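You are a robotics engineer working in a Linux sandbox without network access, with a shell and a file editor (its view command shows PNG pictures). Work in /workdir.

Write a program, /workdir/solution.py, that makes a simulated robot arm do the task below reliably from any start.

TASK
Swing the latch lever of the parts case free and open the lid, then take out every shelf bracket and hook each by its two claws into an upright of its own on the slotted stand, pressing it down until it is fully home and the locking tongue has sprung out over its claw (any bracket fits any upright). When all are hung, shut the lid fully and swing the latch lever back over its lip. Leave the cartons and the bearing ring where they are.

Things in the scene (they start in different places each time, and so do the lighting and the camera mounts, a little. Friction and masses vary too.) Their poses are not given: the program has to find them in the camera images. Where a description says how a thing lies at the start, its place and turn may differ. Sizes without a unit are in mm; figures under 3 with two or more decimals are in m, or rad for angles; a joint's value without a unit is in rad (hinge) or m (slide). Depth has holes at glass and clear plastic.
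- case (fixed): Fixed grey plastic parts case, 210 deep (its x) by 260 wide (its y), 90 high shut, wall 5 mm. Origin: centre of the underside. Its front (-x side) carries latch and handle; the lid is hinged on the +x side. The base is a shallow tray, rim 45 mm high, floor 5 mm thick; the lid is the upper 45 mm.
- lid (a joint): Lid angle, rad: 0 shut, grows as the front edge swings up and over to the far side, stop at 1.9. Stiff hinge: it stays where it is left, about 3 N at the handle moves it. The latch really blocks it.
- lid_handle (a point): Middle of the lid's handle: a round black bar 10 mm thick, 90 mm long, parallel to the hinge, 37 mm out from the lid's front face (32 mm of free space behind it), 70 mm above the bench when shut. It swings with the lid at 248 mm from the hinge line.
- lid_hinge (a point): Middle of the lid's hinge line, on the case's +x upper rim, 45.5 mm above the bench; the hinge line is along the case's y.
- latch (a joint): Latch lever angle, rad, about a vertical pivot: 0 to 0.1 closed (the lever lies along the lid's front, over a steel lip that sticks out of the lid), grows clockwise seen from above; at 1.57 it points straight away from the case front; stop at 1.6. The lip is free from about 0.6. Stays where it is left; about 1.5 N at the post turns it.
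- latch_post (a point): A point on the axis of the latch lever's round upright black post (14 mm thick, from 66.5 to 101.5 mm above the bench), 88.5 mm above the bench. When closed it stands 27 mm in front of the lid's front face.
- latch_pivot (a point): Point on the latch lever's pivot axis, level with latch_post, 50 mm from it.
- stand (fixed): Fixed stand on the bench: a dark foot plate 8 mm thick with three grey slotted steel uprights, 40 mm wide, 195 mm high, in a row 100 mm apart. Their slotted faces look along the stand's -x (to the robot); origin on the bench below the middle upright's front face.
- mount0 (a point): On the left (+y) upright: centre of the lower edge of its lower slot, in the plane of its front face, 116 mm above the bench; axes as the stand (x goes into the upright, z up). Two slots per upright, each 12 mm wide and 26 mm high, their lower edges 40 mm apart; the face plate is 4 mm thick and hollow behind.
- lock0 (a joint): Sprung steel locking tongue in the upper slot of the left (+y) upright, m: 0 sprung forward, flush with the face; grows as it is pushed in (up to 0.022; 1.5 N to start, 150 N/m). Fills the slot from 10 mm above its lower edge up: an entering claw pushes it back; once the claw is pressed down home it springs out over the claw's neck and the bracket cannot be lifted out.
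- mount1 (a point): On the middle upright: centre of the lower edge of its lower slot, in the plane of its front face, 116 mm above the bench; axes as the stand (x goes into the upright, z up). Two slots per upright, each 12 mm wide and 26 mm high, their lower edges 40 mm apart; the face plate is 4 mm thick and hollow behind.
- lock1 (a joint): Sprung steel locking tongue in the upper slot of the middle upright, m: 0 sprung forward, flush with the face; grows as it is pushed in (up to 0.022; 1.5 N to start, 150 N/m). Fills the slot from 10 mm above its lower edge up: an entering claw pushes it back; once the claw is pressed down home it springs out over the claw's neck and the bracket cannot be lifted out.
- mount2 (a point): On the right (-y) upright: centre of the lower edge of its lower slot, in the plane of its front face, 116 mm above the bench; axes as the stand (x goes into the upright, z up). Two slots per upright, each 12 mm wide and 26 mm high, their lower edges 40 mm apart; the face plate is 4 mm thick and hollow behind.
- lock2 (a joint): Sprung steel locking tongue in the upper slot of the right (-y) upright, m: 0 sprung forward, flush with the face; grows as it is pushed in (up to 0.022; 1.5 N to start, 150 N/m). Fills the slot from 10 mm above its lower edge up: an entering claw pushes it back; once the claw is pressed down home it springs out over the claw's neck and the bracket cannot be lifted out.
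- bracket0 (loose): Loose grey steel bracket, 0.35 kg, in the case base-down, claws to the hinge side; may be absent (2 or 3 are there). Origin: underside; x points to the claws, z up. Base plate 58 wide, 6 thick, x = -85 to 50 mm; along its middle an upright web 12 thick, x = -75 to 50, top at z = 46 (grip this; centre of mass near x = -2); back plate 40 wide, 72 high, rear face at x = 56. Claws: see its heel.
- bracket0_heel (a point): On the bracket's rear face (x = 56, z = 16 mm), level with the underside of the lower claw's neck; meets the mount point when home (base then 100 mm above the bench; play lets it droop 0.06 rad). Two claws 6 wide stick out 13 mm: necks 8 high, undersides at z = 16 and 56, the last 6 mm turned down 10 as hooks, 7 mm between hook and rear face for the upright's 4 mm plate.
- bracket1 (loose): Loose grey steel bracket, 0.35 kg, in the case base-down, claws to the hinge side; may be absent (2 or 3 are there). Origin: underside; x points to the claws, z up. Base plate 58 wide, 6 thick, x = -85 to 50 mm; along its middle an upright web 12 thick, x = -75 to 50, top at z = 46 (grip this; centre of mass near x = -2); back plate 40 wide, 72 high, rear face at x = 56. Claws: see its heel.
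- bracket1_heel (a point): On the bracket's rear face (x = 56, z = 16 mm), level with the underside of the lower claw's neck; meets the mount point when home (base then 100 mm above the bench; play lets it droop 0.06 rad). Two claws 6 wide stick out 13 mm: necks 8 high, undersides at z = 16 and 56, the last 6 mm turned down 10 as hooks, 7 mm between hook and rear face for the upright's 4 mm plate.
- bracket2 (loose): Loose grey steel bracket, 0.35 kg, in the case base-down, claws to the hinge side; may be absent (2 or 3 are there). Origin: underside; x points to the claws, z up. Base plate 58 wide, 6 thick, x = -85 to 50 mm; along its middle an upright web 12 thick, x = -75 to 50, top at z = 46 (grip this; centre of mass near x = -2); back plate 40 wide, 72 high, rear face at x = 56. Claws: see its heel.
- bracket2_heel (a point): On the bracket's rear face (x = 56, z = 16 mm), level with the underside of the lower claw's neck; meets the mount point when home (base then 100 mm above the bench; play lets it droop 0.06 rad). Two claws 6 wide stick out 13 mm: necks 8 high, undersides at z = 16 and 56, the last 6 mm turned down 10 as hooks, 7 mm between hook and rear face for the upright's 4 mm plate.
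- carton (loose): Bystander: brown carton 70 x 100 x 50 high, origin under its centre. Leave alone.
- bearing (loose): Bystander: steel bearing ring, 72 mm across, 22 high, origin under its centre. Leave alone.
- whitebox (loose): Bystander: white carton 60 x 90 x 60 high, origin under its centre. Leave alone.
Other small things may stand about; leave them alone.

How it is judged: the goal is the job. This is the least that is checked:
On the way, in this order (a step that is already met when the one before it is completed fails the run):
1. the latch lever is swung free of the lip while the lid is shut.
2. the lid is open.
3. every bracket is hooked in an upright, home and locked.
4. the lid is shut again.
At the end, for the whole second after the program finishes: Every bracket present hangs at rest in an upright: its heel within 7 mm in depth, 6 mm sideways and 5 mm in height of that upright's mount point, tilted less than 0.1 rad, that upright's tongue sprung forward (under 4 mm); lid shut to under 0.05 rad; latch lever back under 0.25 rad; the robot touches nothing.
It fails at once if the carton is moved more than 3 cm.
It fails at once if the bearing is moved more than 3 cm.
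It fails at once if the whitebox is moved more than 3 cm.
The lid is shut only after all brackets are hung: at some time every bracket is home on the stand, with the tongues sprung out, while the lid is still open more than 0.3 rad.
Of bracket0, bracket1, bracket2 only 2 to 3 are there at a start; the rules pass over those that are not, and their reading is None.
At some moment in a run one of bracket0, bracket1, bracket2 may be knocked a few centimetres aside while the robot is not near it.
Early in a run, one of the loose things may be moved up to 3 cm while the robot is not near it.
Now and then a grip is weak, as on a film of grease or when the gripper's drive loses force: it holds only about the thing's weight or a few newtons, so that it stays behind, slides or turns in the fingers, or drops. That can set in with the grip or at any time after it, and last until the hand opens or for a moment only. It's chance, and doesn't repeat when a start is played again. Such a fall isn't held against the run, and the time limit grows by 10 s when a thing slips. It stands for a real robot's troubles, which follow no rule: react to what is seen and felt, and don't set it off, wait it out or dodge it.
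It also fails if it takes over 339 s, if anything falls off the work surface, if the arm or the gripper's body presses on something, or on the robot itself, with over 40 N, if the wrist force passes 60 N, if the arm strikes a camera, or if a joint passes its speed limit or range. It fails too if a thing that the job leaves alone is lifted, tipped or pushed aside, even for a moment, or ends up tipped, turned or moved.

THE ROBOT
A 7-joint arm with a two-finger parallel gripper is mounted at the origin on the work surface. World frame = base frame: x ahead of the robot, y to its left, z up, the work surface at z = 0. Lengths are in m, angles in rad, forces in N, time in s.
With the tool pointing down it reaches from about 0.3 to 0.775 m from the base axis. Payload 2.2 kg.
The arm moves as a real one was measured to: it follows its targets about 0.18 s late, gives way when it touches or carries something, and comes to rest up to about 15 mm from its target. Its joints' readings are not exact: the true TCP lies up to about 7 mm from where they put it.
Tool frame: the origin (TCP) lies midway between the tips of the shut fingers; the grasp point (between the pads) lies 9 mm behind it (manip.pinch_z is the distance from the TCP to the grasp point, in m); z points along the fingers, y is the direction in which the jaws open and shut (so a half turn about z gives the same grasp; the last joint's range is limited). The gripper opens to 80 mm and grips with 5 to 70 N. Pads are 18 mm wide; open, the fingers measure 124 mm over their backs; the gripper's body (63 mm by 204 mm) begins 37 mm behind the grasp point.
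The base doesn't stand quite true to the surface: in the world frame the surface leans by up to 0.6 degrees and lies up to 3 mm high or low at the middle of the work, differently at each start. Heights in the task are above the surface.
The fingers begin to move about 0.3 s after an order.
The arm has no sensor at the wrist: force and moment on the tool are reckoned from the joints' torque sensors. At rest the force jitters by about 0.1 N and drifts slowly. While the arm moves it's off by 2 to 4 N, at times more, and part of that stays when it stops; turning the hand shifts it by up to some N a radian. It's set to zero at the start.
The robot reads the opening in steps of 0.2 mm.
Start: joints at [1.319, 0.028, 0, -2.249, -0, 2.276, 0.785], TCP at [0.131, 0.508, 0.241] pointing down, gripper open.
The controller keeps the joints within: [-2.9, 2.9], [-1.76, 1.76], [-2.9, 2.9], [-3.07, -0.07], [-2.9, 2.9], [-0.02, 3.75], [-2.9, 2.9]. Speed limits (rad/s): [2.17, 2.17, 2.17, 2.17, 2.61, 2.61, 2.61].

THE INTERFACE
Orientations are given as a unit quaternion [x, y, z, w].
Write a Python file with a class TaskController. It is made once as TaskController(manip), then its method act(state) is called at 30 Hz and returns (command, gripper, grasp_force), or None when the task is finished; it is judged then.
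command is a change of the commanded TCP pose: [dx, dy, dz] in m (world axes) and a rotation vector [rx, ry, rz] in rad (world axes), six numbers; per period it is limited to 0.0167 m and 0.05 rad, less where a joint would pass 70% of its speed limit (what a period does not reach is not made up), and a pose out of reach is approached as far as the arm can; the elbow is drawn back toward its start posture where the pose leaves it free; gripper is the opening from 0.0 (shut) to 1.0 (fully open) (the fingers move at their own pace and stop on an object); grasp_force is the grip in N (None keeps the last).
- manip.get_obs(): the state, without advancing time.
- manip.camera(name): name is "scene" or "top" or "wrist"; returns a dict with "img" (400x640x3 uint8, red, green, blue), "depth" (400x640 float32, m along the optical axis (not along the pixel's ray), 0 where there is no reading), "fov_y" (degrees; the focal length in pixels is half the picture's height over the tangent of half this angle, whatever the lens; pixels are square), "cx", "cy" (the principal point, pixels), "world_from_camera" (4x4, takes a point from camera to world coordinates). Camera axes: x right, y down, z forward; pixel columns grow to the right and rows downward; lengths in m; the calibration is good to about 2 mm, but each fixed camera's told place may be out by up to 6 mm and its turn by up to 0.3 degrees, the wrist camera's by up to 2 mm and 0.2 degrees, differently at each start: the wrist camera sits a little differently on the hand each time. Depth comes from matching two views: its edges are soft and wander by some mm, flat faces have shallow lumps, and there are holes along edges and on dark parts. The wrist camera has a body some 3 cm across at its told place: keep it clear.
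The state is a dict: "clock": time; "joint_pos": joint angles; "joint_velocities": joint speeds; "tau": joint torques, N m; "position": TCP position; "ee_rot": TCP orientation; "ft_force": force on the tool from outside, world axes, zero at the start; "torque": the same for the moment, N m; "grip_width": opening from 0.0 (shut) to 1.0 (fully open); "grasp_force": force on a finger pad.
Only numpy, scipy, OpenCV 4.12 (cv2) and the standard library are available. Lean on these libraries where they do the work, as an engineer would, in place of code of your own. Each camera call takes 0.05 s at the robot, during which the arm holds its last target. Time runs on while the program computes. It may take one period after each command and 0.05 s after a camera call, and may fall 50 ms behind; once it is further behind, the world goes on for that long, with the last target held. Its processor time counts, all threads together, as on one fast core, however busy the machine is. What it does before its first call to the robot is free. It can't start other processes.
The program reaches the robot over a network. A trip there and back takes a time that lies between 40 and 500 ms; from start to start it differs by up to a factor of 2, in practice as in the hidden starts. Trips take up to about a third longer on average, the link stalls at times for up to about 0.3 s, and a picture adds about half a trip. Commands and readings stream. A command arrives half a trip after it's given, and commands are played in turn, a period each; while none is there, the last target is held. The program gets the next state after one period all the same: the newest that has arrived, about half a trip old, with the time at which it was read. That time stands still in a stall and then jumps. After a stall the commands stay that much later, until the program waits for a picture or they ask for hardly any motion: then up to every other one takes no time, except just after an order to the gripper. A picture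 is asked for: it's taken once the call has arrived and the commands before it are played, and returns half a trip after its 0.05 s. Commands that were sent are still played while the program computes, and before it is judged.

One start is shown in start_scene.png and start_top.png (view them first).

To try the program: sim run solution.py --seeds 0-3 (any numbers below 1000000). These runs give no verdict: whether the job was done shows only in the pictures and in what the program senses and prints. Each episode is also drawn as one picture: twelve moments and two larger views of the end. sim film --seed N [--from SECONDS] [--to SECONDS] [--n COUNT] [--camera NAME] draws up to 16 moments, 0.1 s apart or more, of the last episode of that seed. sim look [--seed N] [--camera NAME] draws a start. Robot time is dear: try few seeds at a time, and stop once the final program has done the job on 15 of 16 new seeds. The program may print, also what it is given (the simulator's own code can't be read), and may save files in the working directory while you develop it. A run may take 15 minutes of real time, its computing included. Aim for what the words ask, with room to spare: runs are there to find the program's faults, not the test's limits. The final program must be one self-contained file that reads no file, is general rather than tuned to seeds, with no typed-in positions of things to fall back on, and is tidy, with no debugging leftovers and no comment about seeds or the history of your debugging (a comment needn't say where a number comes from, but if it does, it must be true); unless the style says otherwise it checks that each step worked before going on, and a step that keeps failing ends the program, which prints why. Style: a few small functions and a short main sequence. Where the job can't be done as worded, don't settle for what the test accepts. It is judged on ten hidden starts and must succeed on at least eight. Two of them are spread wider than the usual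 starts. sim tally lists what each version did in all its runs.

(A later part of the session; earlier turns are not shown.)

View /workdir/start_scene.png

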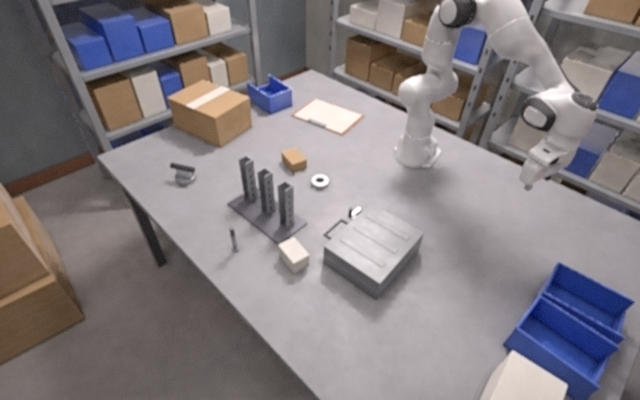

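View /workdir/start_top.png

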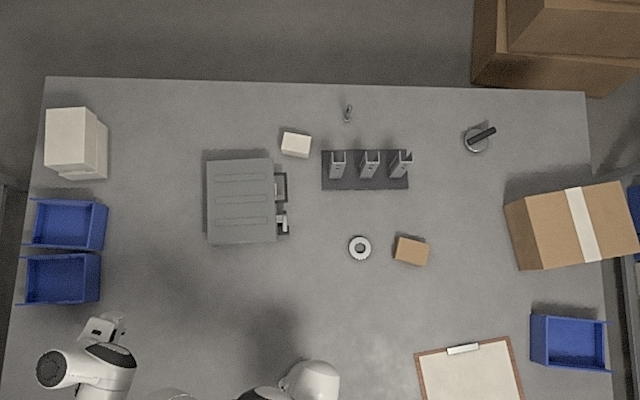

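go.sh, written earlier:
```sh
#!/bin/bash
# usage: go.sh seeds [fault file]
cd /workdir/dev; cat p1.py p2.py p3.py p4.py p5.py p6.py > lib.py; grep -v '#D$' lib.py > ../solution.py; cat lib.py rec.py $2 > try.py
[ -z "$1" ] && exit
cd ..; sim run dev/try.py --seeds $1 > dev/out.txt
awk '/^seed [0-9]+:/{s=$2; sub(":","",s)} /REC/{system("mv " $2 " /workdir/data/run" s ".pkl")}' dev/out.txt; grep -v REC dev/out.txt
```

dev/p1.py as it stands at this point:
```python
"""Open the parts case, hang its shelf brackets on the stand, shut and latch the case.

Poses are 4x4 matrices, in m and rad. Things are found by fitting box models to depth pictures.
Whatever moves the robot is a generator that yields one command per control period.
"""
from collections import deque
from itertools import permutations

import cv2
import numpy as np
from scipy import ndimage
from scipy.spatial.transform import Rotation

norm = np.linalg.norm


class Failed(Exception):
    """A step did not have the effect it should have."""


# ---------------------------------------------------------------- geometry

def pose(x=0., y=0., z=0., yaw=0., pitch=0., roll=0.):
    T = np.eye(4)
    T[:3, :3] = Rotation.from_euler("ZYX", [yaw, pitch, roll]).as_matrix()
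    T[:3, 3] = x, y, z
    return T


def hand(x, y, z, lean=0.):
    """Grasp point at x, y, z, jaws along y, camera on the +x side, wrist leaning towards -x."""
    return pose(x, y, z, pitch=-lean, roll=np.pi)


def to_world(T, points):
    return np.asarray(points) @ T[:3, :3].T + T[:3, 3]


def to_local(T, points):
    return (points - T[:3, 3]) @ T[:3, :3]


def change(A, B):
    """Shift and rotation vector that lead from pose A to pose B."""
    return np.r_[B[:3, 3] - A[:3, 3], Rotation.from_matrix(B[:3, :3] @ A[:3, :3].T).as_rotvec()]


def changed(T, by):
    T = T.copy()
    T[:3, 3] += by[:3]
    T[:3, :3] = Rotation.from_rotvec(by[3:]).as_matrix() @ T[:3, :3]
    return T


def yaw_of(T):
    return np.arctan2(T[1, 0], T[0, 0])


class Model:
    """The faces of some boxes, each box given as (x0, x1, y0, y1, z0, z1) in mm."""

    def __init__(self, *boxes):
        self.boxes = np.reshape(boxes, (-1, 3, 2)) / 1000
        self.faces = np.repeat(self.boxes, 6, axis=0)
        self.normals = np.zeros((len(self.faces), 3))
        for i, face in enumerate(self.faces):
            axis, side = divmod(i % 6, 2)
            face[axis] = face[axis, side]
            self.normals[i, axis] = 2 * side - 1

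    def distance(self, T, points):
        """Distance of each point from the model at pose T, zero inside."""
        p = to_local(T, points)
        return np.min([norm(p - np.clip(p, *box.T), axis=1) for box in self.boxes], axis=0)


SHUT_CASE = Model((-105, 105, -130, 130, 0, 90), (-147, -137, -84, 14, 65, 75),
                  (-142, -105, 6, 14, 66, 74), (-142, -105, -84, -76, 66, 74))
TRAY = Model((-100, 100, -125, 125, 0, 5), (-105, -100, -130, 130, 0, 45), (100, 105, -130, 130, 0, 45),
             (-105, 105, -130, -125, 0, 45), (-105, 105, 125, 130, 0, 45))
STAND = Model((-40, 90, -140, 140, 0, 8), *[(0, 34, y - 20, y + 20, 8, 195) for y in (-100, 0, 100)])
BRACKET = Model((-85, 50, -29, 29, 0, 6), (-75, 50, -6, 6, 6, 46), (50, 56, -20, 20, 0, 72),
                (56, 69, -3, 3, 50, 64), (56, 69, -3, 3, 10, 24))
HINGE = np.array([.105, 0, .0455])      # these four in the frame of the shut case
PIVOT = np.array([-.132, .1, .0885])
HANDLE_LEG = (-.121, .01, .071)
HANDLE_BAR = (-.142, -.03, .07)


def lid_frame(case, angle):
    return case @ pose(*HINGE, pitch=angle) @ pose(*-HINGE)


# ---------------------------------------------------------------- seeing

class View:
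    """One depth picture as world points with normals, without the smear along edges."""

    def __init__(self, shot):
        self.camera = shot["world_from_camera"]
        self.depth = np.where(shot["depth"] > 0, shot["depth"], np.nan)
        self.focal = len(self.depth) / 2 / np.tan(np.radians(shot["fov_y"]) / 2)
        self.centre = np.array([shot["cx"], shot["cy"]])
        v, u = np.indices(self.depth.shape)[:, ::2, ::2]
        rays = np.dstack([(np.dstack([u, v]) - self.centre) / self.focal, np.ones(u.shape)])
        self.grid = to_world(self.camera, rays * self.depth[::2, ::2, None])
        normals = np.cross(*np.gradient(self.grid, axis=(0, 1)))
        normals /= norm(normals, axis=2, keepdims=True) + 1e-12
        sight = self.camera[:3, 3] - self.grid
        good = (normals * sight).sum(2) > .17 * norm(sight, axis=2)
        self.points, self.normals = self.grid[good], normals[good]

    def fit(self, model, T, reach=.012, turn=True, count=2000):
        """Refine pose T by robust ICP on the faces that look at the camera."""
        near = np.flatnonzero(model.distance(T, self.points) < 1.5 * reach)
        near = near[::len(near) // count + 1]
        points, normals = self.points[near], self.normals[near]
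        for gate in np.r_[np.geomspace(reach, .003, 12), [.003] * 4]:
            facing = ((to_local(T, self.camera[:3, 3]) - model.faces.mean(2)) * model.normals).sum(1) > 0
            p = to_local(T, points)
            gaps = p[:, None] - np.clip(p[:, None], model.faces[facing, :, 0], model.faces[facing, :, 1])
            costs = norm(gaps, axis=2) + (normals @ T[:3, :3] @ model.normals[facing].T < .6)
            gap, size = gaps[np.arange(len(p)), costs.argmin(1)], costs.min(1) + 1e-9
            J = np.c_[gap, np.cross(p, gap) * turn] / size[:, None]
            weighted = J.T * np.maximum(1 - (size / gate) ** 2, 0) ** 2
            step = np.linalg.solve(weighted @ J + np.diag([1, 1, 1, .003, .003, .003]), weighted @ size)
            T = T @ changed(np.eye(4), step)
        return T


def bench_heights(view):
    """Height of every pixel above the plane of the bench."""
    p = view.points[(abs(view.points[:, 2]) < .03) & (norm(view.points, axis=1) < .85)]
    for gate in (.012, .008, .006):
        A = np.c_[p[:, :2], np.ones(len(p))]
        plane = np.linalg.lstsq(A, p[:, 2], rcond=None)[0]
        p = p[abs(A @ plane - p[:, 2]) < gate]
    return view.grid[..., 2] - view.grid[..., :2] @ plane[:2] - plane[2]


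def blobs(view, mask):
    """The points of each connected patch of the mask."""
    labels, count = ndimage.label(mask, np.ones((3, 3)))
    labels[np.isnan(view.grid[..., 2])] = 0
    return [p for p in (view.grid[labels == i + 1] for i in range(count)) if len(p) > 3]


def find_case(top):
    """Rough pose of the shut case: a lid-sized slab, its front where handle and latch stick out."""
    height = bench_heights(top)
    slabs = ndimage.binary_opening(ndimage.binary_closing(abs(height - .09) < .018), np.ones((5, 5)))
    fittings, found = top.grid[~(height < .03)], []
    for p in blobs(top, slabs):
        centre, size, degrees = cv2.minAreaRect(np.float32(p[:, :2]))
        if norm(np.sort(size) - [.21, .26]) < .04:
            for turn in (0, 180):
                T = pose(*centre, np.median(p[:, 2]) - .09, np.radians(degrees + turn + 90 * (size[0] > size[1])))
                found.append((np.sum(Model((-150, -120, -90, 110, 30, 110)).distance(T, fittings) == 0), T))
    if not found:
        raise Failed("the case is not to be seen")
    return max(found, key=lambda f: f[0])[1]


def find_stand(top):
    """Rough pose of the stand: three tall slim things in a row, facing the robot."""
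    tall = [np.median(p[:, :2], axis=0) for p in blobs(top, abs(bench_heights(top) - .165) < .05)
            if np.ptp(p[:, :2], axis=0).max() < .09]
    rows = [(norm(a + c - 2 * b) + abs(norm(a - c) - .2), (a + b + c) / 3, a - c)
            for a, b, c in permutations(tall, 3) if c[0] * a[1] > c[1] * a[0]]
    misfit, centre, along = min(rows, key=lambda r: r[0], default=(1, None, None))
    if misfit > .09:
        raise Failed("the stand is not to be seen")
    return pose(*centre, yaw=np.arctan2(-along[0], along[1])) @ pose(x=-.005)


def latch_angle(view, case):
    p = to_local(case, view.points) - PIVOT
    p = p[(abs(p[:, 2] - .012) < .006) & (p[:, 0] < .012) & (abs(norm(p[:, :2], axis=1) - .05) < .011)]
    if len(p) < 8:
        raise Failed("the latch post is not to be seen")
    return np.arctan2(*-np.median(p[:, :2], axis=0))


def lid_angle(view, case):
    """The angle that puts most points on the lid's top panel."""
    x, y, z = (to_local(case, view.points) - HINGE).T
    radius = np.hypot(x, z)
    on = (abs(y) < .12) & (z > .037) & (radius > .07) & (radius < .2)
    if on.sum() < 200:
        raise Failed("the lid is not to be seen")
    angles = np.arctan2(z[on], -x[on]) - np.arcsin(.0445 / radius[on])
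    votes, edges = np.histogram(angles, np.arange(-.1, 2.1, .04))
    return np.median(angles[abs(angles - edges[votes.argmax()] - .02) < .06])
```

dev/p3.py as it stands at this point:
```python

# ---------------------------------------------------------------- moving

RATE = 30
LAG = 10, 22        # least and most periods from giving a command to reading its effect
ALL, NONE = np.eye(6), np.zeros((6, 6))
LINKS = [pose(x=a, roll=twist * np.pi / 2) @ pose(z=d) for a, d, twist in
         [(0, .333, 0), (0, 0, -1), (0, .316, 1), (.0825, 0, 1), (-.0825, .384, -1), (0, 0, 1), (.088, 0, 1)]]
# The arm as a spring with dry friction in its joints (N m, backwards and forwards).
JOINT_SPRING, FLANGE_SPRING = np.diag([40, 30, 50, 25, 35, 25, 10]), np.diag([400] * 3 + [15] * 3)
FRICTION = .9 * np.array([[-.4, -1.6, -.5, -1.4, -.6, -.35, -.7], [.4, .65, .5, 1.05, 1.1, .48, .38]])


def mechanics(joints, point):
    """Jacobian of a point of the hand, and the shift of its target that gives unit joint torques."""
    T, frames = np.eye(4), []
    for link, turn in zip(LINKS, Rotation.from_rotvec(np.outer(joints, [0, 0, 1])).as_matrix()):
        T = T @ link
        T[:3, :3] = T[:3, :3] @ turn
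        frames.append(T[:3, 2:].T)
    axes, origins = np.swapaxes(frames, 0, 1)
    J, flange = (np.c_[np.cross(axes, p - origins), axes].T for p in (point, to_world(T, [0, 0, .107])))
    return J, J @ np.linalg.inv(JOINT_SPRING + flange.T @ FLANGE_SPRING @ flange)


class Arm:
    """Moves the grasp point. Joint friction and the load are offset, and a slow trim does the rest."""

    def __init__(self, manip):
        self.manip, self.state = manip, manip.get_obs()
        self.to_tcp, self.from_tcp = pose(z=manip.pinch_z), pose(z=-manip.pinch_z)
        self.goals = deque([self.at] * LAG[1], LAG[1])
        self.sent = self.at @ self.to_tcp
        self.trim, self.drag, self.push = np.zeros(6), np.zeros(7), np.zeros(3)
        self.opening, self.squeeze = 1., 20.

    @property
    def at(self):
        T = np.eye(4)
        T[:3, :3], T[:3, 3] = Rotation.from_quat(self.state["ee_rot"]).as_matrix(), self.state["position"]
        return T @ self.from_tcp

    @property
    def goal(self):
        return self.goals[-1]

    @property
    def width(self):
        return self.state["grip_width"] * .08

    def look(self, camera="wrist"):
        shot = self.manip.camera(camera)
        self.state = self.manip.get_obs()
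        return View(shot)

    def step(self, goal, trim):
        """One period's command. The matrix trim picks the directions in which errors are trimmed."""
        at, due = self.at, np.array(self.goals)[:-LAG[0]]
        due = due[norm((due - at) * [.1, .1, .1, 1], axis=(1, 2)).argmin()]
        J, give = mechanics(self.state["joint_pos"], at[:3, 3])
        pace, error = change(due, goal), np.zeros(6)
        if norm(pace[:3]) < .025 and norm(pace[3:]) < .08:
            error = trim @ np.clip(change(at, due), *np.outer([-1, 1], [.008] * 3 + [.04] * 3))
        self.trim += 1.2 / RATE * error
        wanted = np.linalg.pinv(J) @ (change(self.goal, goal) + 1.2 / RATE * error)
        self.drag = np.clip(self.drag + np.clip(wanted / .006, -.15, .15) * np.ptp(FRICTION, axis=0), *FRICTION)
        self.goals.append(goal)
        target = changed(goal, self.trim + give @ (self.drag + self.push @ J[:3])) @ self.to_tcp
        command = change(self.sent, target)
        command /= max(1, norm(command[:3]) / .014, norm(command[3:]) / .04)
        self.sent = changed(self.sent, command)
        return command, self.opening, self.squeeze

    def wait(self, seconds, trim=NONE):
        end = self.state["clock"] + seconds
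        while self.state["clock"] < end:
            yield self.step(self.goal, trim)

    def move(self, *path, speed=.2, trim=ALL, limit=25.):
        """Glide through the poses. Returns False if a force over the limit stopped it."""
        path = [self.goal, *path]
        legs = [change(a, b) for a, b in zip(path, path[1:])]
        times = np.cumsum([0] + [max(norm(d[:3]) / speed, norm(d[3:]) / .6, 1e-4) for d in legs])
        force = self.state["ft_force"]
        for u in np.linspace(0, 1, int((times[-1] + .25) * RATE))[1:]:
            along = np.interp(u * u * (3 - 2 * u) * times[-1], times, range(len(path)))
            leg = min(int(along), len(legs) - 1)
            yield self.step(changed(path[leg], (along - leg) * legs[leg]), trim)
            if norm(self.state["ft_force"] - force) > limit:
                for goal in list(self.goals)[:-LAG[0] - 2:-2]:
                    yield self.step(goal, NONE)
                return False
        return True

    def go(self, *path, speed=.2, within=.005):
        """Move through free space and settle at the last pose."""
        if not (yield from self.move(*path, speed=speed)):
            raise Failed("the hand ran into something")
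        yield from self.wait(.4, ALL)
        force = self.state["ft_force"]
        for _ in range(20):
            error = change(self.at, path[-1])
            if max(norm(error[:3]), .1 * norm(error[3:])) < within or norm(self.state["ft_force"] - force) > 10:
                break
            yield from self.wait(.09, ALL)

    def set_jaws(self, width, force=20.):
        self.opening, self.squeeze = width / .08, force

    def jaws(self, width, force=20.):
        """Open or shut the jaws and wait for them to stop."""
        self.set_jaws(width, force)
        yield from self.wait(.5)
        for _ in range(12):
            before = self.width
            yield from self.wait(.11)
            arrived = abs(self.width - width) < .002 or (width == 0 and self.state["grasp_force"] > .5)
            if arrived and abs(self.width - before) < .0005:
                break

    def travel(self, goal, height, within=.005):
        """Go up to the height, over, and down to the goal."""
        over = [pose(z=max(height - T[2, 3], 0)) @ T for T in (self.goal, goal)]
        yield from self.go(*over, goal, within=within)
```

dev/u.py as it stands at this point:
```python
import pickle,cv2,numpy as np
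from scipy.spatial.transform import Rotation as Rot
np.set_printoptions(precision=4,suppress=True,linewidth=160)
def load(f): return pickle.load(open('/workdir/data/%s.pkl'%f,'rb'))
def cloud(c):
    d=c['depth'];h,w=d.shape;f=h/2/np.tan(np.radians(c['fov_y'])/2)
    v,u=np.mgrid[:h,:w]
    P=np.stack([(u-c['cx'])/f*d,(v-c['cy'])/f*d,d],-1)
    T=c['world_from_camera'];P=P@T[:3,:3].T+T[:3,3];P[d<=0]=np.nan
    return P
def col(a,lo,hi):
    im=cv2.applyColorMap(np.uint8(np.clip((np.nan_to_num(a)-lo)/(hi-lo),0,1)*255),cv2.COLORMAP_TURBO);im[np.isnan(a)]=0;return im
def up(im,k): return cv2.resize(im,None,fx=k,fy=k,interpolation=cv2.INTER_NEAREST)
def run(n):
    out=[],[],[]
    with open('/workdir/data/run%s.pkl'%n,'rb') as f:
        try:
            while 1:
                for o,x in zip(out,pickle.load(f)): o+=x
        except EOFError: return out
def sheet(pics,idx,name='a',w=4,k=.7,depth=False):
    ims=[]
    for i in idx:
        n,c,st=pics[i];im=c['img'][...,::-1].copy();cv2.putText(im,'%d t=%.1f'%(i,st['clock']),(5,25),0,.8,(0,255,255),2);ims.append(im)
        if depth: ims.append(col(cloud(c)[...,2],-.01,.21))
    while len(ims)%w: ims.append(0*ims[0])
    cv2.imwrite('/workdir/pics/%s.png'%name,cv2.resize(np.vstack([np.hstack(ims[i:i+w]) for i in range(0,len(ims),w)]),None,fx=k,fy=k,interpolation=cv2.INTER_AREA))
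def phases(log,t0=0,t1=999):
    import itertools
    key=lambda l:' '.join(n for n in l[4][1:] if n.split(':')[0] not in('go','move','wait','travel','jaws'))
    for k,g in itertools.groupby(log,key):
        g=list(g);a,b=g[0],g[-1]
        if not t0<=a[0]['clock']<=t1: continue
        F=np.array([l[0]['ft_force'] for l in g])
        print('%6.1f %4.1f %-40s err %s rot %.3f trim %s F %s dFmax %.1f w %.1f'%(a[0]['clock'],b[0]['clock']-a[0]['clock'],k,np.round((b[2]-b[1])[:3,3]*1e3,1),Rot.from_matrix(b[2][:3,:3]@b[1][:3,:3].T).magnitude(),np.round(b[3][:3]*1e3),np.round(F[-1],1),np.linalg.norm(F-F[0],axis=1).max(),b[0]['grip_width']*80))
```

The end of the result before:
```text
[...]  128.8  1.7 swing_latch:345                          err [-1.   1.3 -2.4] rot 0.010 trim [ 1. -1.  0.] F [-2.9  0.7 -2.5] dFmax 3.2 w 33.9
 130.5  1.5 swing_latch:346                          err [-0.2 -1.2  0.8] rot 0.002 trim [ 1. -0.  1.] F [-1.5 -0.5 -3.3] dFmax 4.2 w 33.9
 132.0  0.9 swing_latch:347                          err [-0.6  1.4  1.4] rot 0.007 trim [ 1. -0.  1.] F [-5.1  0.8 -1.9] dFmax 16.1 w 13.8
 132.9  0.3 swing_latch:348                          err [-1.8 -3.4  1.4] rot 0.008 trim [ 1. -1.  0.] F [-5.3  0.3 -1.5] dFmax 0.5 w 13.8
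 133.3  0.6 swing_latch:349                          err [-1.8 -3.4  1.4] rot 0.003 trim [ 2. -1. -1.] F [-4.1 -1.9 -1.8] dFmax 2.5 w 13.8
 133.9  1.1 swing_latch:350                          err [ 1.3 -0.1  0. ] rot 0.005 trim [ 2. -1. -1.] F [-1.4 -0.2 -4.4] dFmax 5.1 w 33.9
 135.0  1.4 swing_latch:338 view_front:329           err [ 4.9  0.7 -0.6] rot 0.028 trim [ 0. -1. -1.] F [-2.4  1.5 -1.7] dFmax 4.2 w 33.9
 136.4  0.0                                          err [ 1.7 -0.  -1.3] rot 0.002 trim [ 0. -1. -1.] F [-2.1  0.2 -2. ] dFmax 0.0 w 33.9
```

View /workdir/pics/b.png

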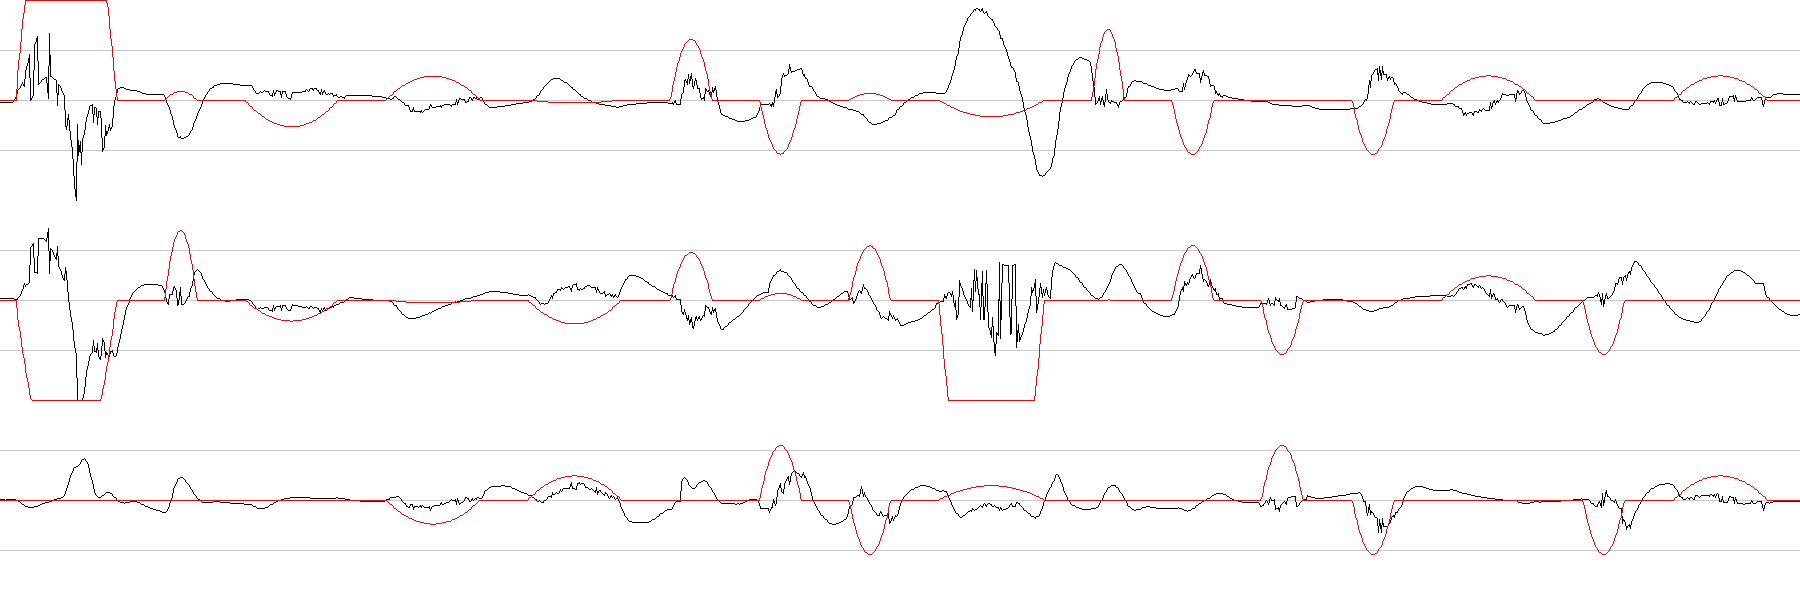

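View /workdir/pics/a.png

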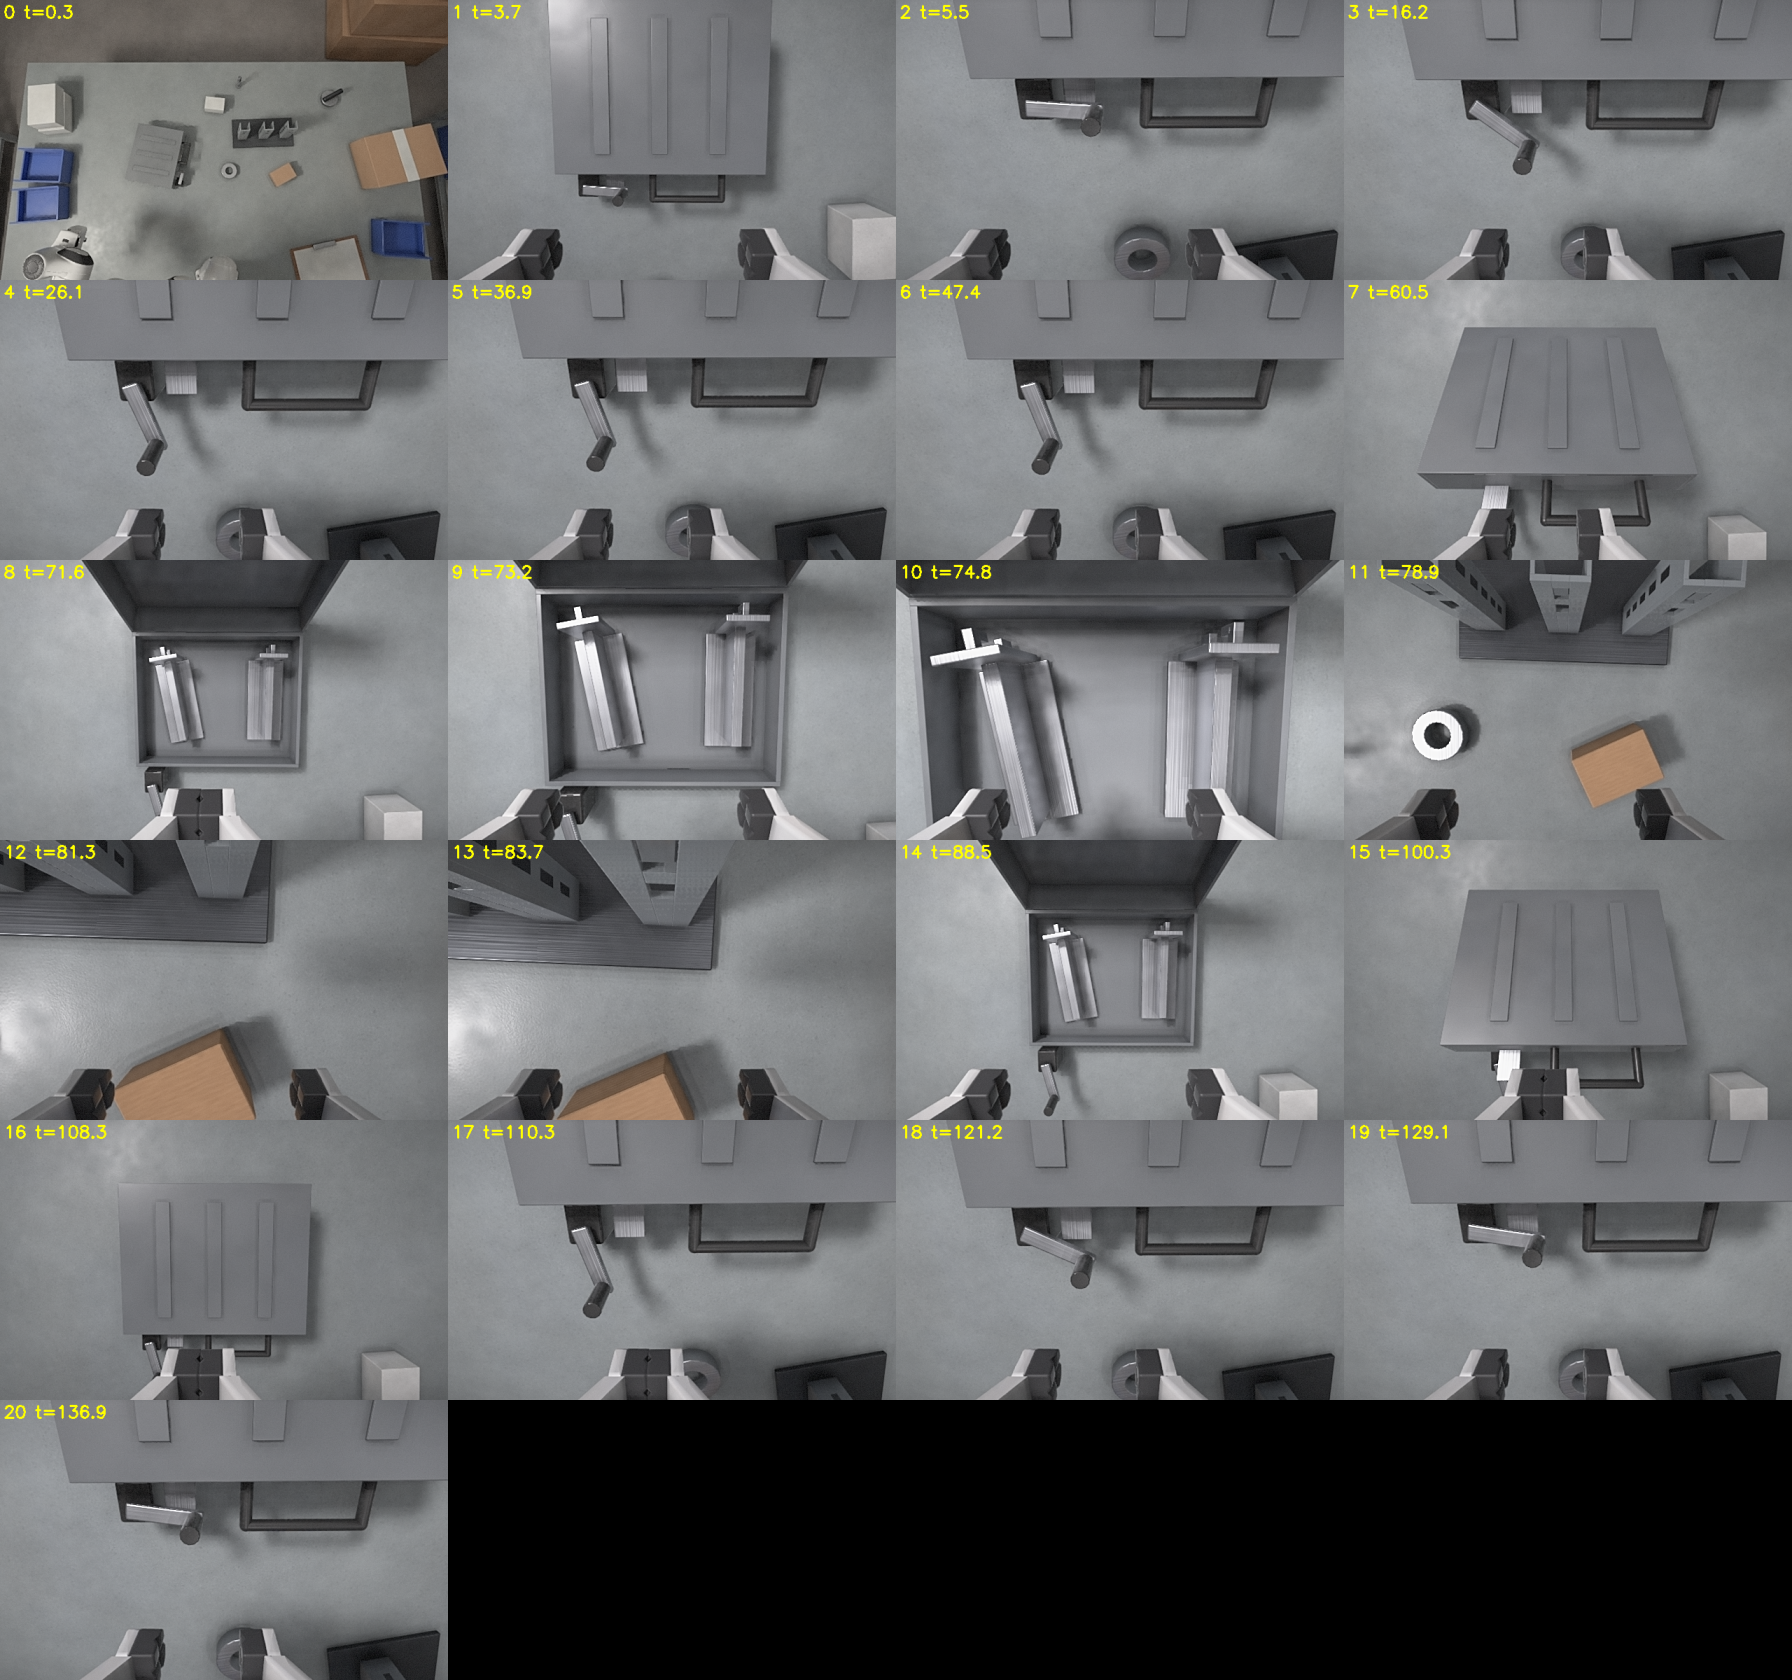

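```bash
cd /workdir/dev; cp ../data/run0.pkl ../data/runA.pkl; python3 - <<'E'
s=open('p1.py').read()
s=s.replace('''            self.normals[i, axis] = 2 * side - 1
''','''            self.normals[i, axis] = 2 * side - 1

    def samples(self, spacing):
        """Points spread evenly over the faces."""
        cells = [[np.linspace(a, b, 2 * max(round((b - a) / spacing), 1) + 1)[1::2] for a, b in face]
                 for face in self.faces]
        return np.array([point for cell in cells for point in product(*cell)])
''').replace("import permutations","import permutations, product")
s=s.replace('''        return T


def bench_heights''','''        return T

    def support(self, samples, poses, tolerance=.003):
        """For each pose, the share of the samples that are seen, less those that are seen through."""
        poses = np.float32(np.linalg.inv(self.camera) @ np.reshape(poses, (-1, 4, 4)))
        x, y, z = np.swapaxes(poses[:, :3, :3] @ np.float32(samples.T) + poses[:, :3, 3:], 0, 1)
        u, v = (np.float32(a / np.maximum(z, .01) * self.focal + c) for a, c in zip((x, y), self.centre))
        behind = cv2.remap(self.depth, u, v, cv2.INTER_NEAREST, borderValue=np.nan) - z
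        return (abs(behind) < tolerance).mean(1) - (behind > 2 * tolerance).mean(1)


def bench_heights''')
s=s[:s.index('def lid_angle')]+'''def lid_angle(view, case):
    """The angle that puts most points on the lid's top panel."""
    x, y, z = (to_local(case, view.points) - HINGE).T
    nx, _, nz = (view.normals @ case[:3, :3]).T
    radius = np.maximum(np.hypot(x, z), .05)
    angles = np.arctan2(z, -x) - np.arcsin(.0445 / radius)
    angles = angles[(abs(y) < .11) & (z > .037) & (abs(radius - .135) < .065)
                    & (abs(nx * np.sin(angles) + nz * np.cos(angles)) > .9)]
    if len(angles) < 200:
        raise Failed("the lid is not to be seen")
    votes, edges = np.histogram(angles, np.arange(-.1, 2.1, .04))
    return np.median(angles[abs(angles - edges[votes.argmax()] - .02) < .06])

'''
open('p1.py','w').write(s)
s=open('p3.py').read()
s=s.replace("self.trim += 1.2 / RATE","self.trim += 1 / RATE").replace("1.2 / RATE",".6 / RATE")
open('p3.py','w').write(s)
E
cat > p2.py <<'E'

BRACKET_SKIN = BRACKET.samples(.006)


def find_brackets(view, seeds):
    """Poses of the brackets that lie, base down or on a side, at the points picked by the mask seeds."""
    patches = [pose(-.01, 0, .046), pose(-.01, .006, .03, roll=-np.pi / 2), pose(-.01, -.006, .03, roll=np.pi / 2)]
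    turns = np.array([pose(yaw=yaw) @ np.linalg.inv(patch) for yaw in np.arange(24) * np.pi / 12 for patch in patches])
    points = view.points[seeds & (view.normals[:, 2] > .6)]
    tree, guesses, found = cKDTree(points), [], []
    for i in np.unique(points // .012, axis=0, return_index=True)[1][:1500]:
        near = points[tree.query_ball_point(points[i], .012)]
        if len(near) > 12:
            axes = np.linalg.eigh(np.cov(near.T))[1]
            x, z = axes[:, 2], axes[:, 0] * np.sign(axes[2, 0])
            poses = np.r_[np.c_[x, np.cross(z, x), z, near.mean(0)], [[0, 0, 0, 1]]] @ turns
            scores = view.support(BRACKET_SKIN[::5], poses, .005)
            guesses.append((scores.max(), poses[scores.argmax()]))
    guesses = [T for score, T in sorted(guesses, key=lambda g: -g[0]) if score > .1]
    for _ in range(25):
        if guesses:
            T = view.fit(BRACKET, guesses.pop(0), reach=.015, count=1000)
            print('   cand',view.support(BRACKET_SKIN, T),T[:3,3]) #D
            if view.support(BRACKET_SKIN, T)[0] > .17 and all(norm(change(T, B)[:3]) > .04 for B in found):
                found.append(T)
                guesses = [G for G in guesses if BRACKET.distance(T, to_world(G, [[0, 0, .026]]))[0] > .02]
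    return found

E
sed -i 's/^from scipy.spatial.transform/from scipy.spatial import cKDTree\n&/' p1.py; ./go.sh; cat >> u.py <<'E'
def wire(c,models):
    import itertools
    im=c['img'][...,::-1].copy();f=200/np.tan(np.radians(c['fov_y'])/2)
    for m,T in models:
        X=np.linalg.inv(c['world_from_camera'])@T
        for b in m.boxes:
            P=np.array(list(itertools.product(*b)))@X[:3,:3].T+X[:3,3];uv=np.int32((P[:,:2]/P[:,2:]*f+[c['cx'],c['cy']])*16)
            for i in range(8):
                for k in(1,2,4):
                    if not i&k and min(P[i,2],P[i|k,2])>.01: cv2.line(im,uv[i],uv[i|k],(0,255,0),1,cv2.LINE_AA,4)
    return im
def tile(ims,w=3,name='a',k=1):
    ims=list(ims)
    while len(ims)%w: ims.append(0*ims[0])
    cv2.imwrite('/workdir/pics/%s.png'%name,cv2.resize(np.vstack([np.hstack(ims[i:i+w]) for i in range(0,len(ims),w)]),None,fx=k,fy=k,interpolation=cv2.INTER_AREA))
E
python3 -c "
from u import *
from lib import *
import time
p,l,_=run('A');top=View(p[0][1]);case=View(p[1][1]).fit(SHUT_CASE,find_case(top),reach=.025,count=6000);ims=[]
print([lid_angle(View(p[i][1]),case) for i in (7,8,14,15,16)])
for i in (8,9,10):
    v=View(p[i][1]);t=time.time();B=find_brackets(v,(abs(to_local(case,v.points)[:,2]-.08)<.062)&(TRAY.distance(case,v.points)>.008));print(time.time()-t,[to_local(case,b[:3,3]) for b in B]);ims.append(wire(p[i][1],[(BRACKET,b) for b in B]+[(TRAY,case)]))
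s=find_stand(top)
for i in (11,12,13):
    v=View(p[i][1]);s=v.fit(STAND,s,reach=.025 if i==11 else .01);print(s[:3,3],yaw_of(s),s[:3,2]);ims.append(wire(p[i][1],[(STAND,s)]))
v=View(p[11][1]);print(find_brackets(v,(abs(v.points[:,2]-.08)<.062)))
tile(ims)"
```

View /workdir/pics/a.png

```text
[np.float64(0.6984429286350938), np.float64(1.8725899915361106), np.float64(1.87128891168292), np.float64(0.5220718220092233), np.float64(0.011546481451988166)]
   cand [-0.0409] [0.5745 0.3614 0.0525]
   cand [-0.0479] [0.4982 0.3761 0.0518]
   cand [-0.0462] [0.5103 0.3739 0.0518]
   cand [-0.0401] [0.5747 0.3615 0.0525]
   cand [0.162] [0.557  0.4128 0.0369]
   cand [-0.0061] [0.4681 0.3814 0.051 ]
   cand [-0.047] [0.5138 0.373  0.0518]
   cand [0.1585] [0.5119 0.4208 0.036 ]
   cand [-0.0244] [0.4682 0.3812 0.0512]
   cand [-0.0427] [0.5088 0.374  0.0518]
   cand [-0.0819] [0.5093 0.3725 0.0524]
   cand [-0.0453] [0.544  0.3672 0.0521]
   cand [0.162] [0.608  0.403  0.0379]
   cand [-0.0401] [0.4917 0.3772 0.0515]
   cand [-0.0488] [0.5191 0.3723 0.0518]
   cand [-0.0566] [0.529  0.3701 0.052 ]
   cand [-0.0427] [0.5357 0.3688 0.052 ]
   cand [-0.0375] [0.5594 0.3642 0.0524]
   cand [-0.0418] [0.5703 0.3623 0.0526]
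   cand [0.1611] [0.6009 0.4042 0.0376]
   cand [0.203] [0.6241 0.3994 0.0379]
   cand [-0.0488] [0.5042 0.3751 0.0517]
   cand [-0.0253] [0.5681 0.4431 0.1328]
   cand [-0.0488] [0.4902 0.3772 0.0513]
   cand [-0.0287] [0.5282 0.4342 0.086 ]
0.6002023220062256 [array([ 0.1514, -0.0784,  0.03  ])]
   cand [0.0828] [0.5405 0.3849 0.0058]
   cand [0.0845] [0.4567 0.2638 0.0117]
   cand [0.3354] [0.6012 0.2705 0.0137]
   cand [0.0784] [0.5144 0.3901 0.0049]
   cand [0.0784] [0.5573 0.3816 0.0056]
   cand [0.0662] [0.5198 0.3891 0.0049]
   cand [0.0906] [0.5637 0.3789 0.0066]
   cand [0.1359] [0.4572 0.2733 0.0116]
   cand [0.0854] [0.5396 0.3846 0.0061]
   cand [0.0871] [0.562  0.3792 0.007 ]
   cand [0.0714] [0.5094 0.3912 0.0048]
   cand [0.1524] [0.5449 0.3729 0.0067]
   cand [0.1672] [0.5265 0.3762 0.0062]
   cand [0.0732] [0.5485 0.3838 0.0056]
   cand [0.1568] [0.5177 0.3778 0.0062]
   cand [0.0732] [0.52   0.389  0.0051]
   cand [0.0836] [0.5621 0.3796 0.0064]
   cand [0.1028] [0.4567 0.2675 0.0115]
   cand [0.1089] [0.5639 0.3762 0.0072]
   cand [0.0941] [0.6065 0.3722 0.0069]
   cand [0.1124] [0.6082 0.3719 0.0073]
   cand [0.1925] [0.4657 0.3876 0.0062]
   cand [0.1159] [0.5649 0.3759 0.0073]
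   cand [0.0967] [0.5726 0.3778 0.0067]
   cand [0.0871] [0.5849 0.3751 0.0069]
0.5906181335449219 [array([ 0.0205, -0.0798,  0.0052]), array([0.1101, 0.0754, 0.0002])]
   cand [0.3397] [0.456  0.2964 0.0117]
   cand [0.2178] [0.5988 0.2653 0.0139]
   cand [0.2265] [0.4652 0.3899 0.0063]
   cand [0.142] [0.6082 0.3664 0.0088]
   cand [0.1533] [0.5647 0.3709 0.0074]
   cand [0.1986] [0.6124 0.3625 0.0084]
0.21301007270812988 [array([0.0187, 0.0677, 0.0053]), array([ 0.015 , -0.0785,  0.0054]), array([0.1123, 0.0763, 0.0004]), array([ 0.1131, -0.0734,  0.0003])]
[ 0.604  -0.2289  0.0063] 0.03407849244164226 [-0.0063  0.0094  0.9999]
[ 0.6018 -0.228   0.004 ] 0.036850791419221984 [-0.0011  0.0109  0.9999]
[ 0.6024 -0.2281  0.0041] 0.03726210352287301 [-0.0038  0.0111  0.9999]
[]
```

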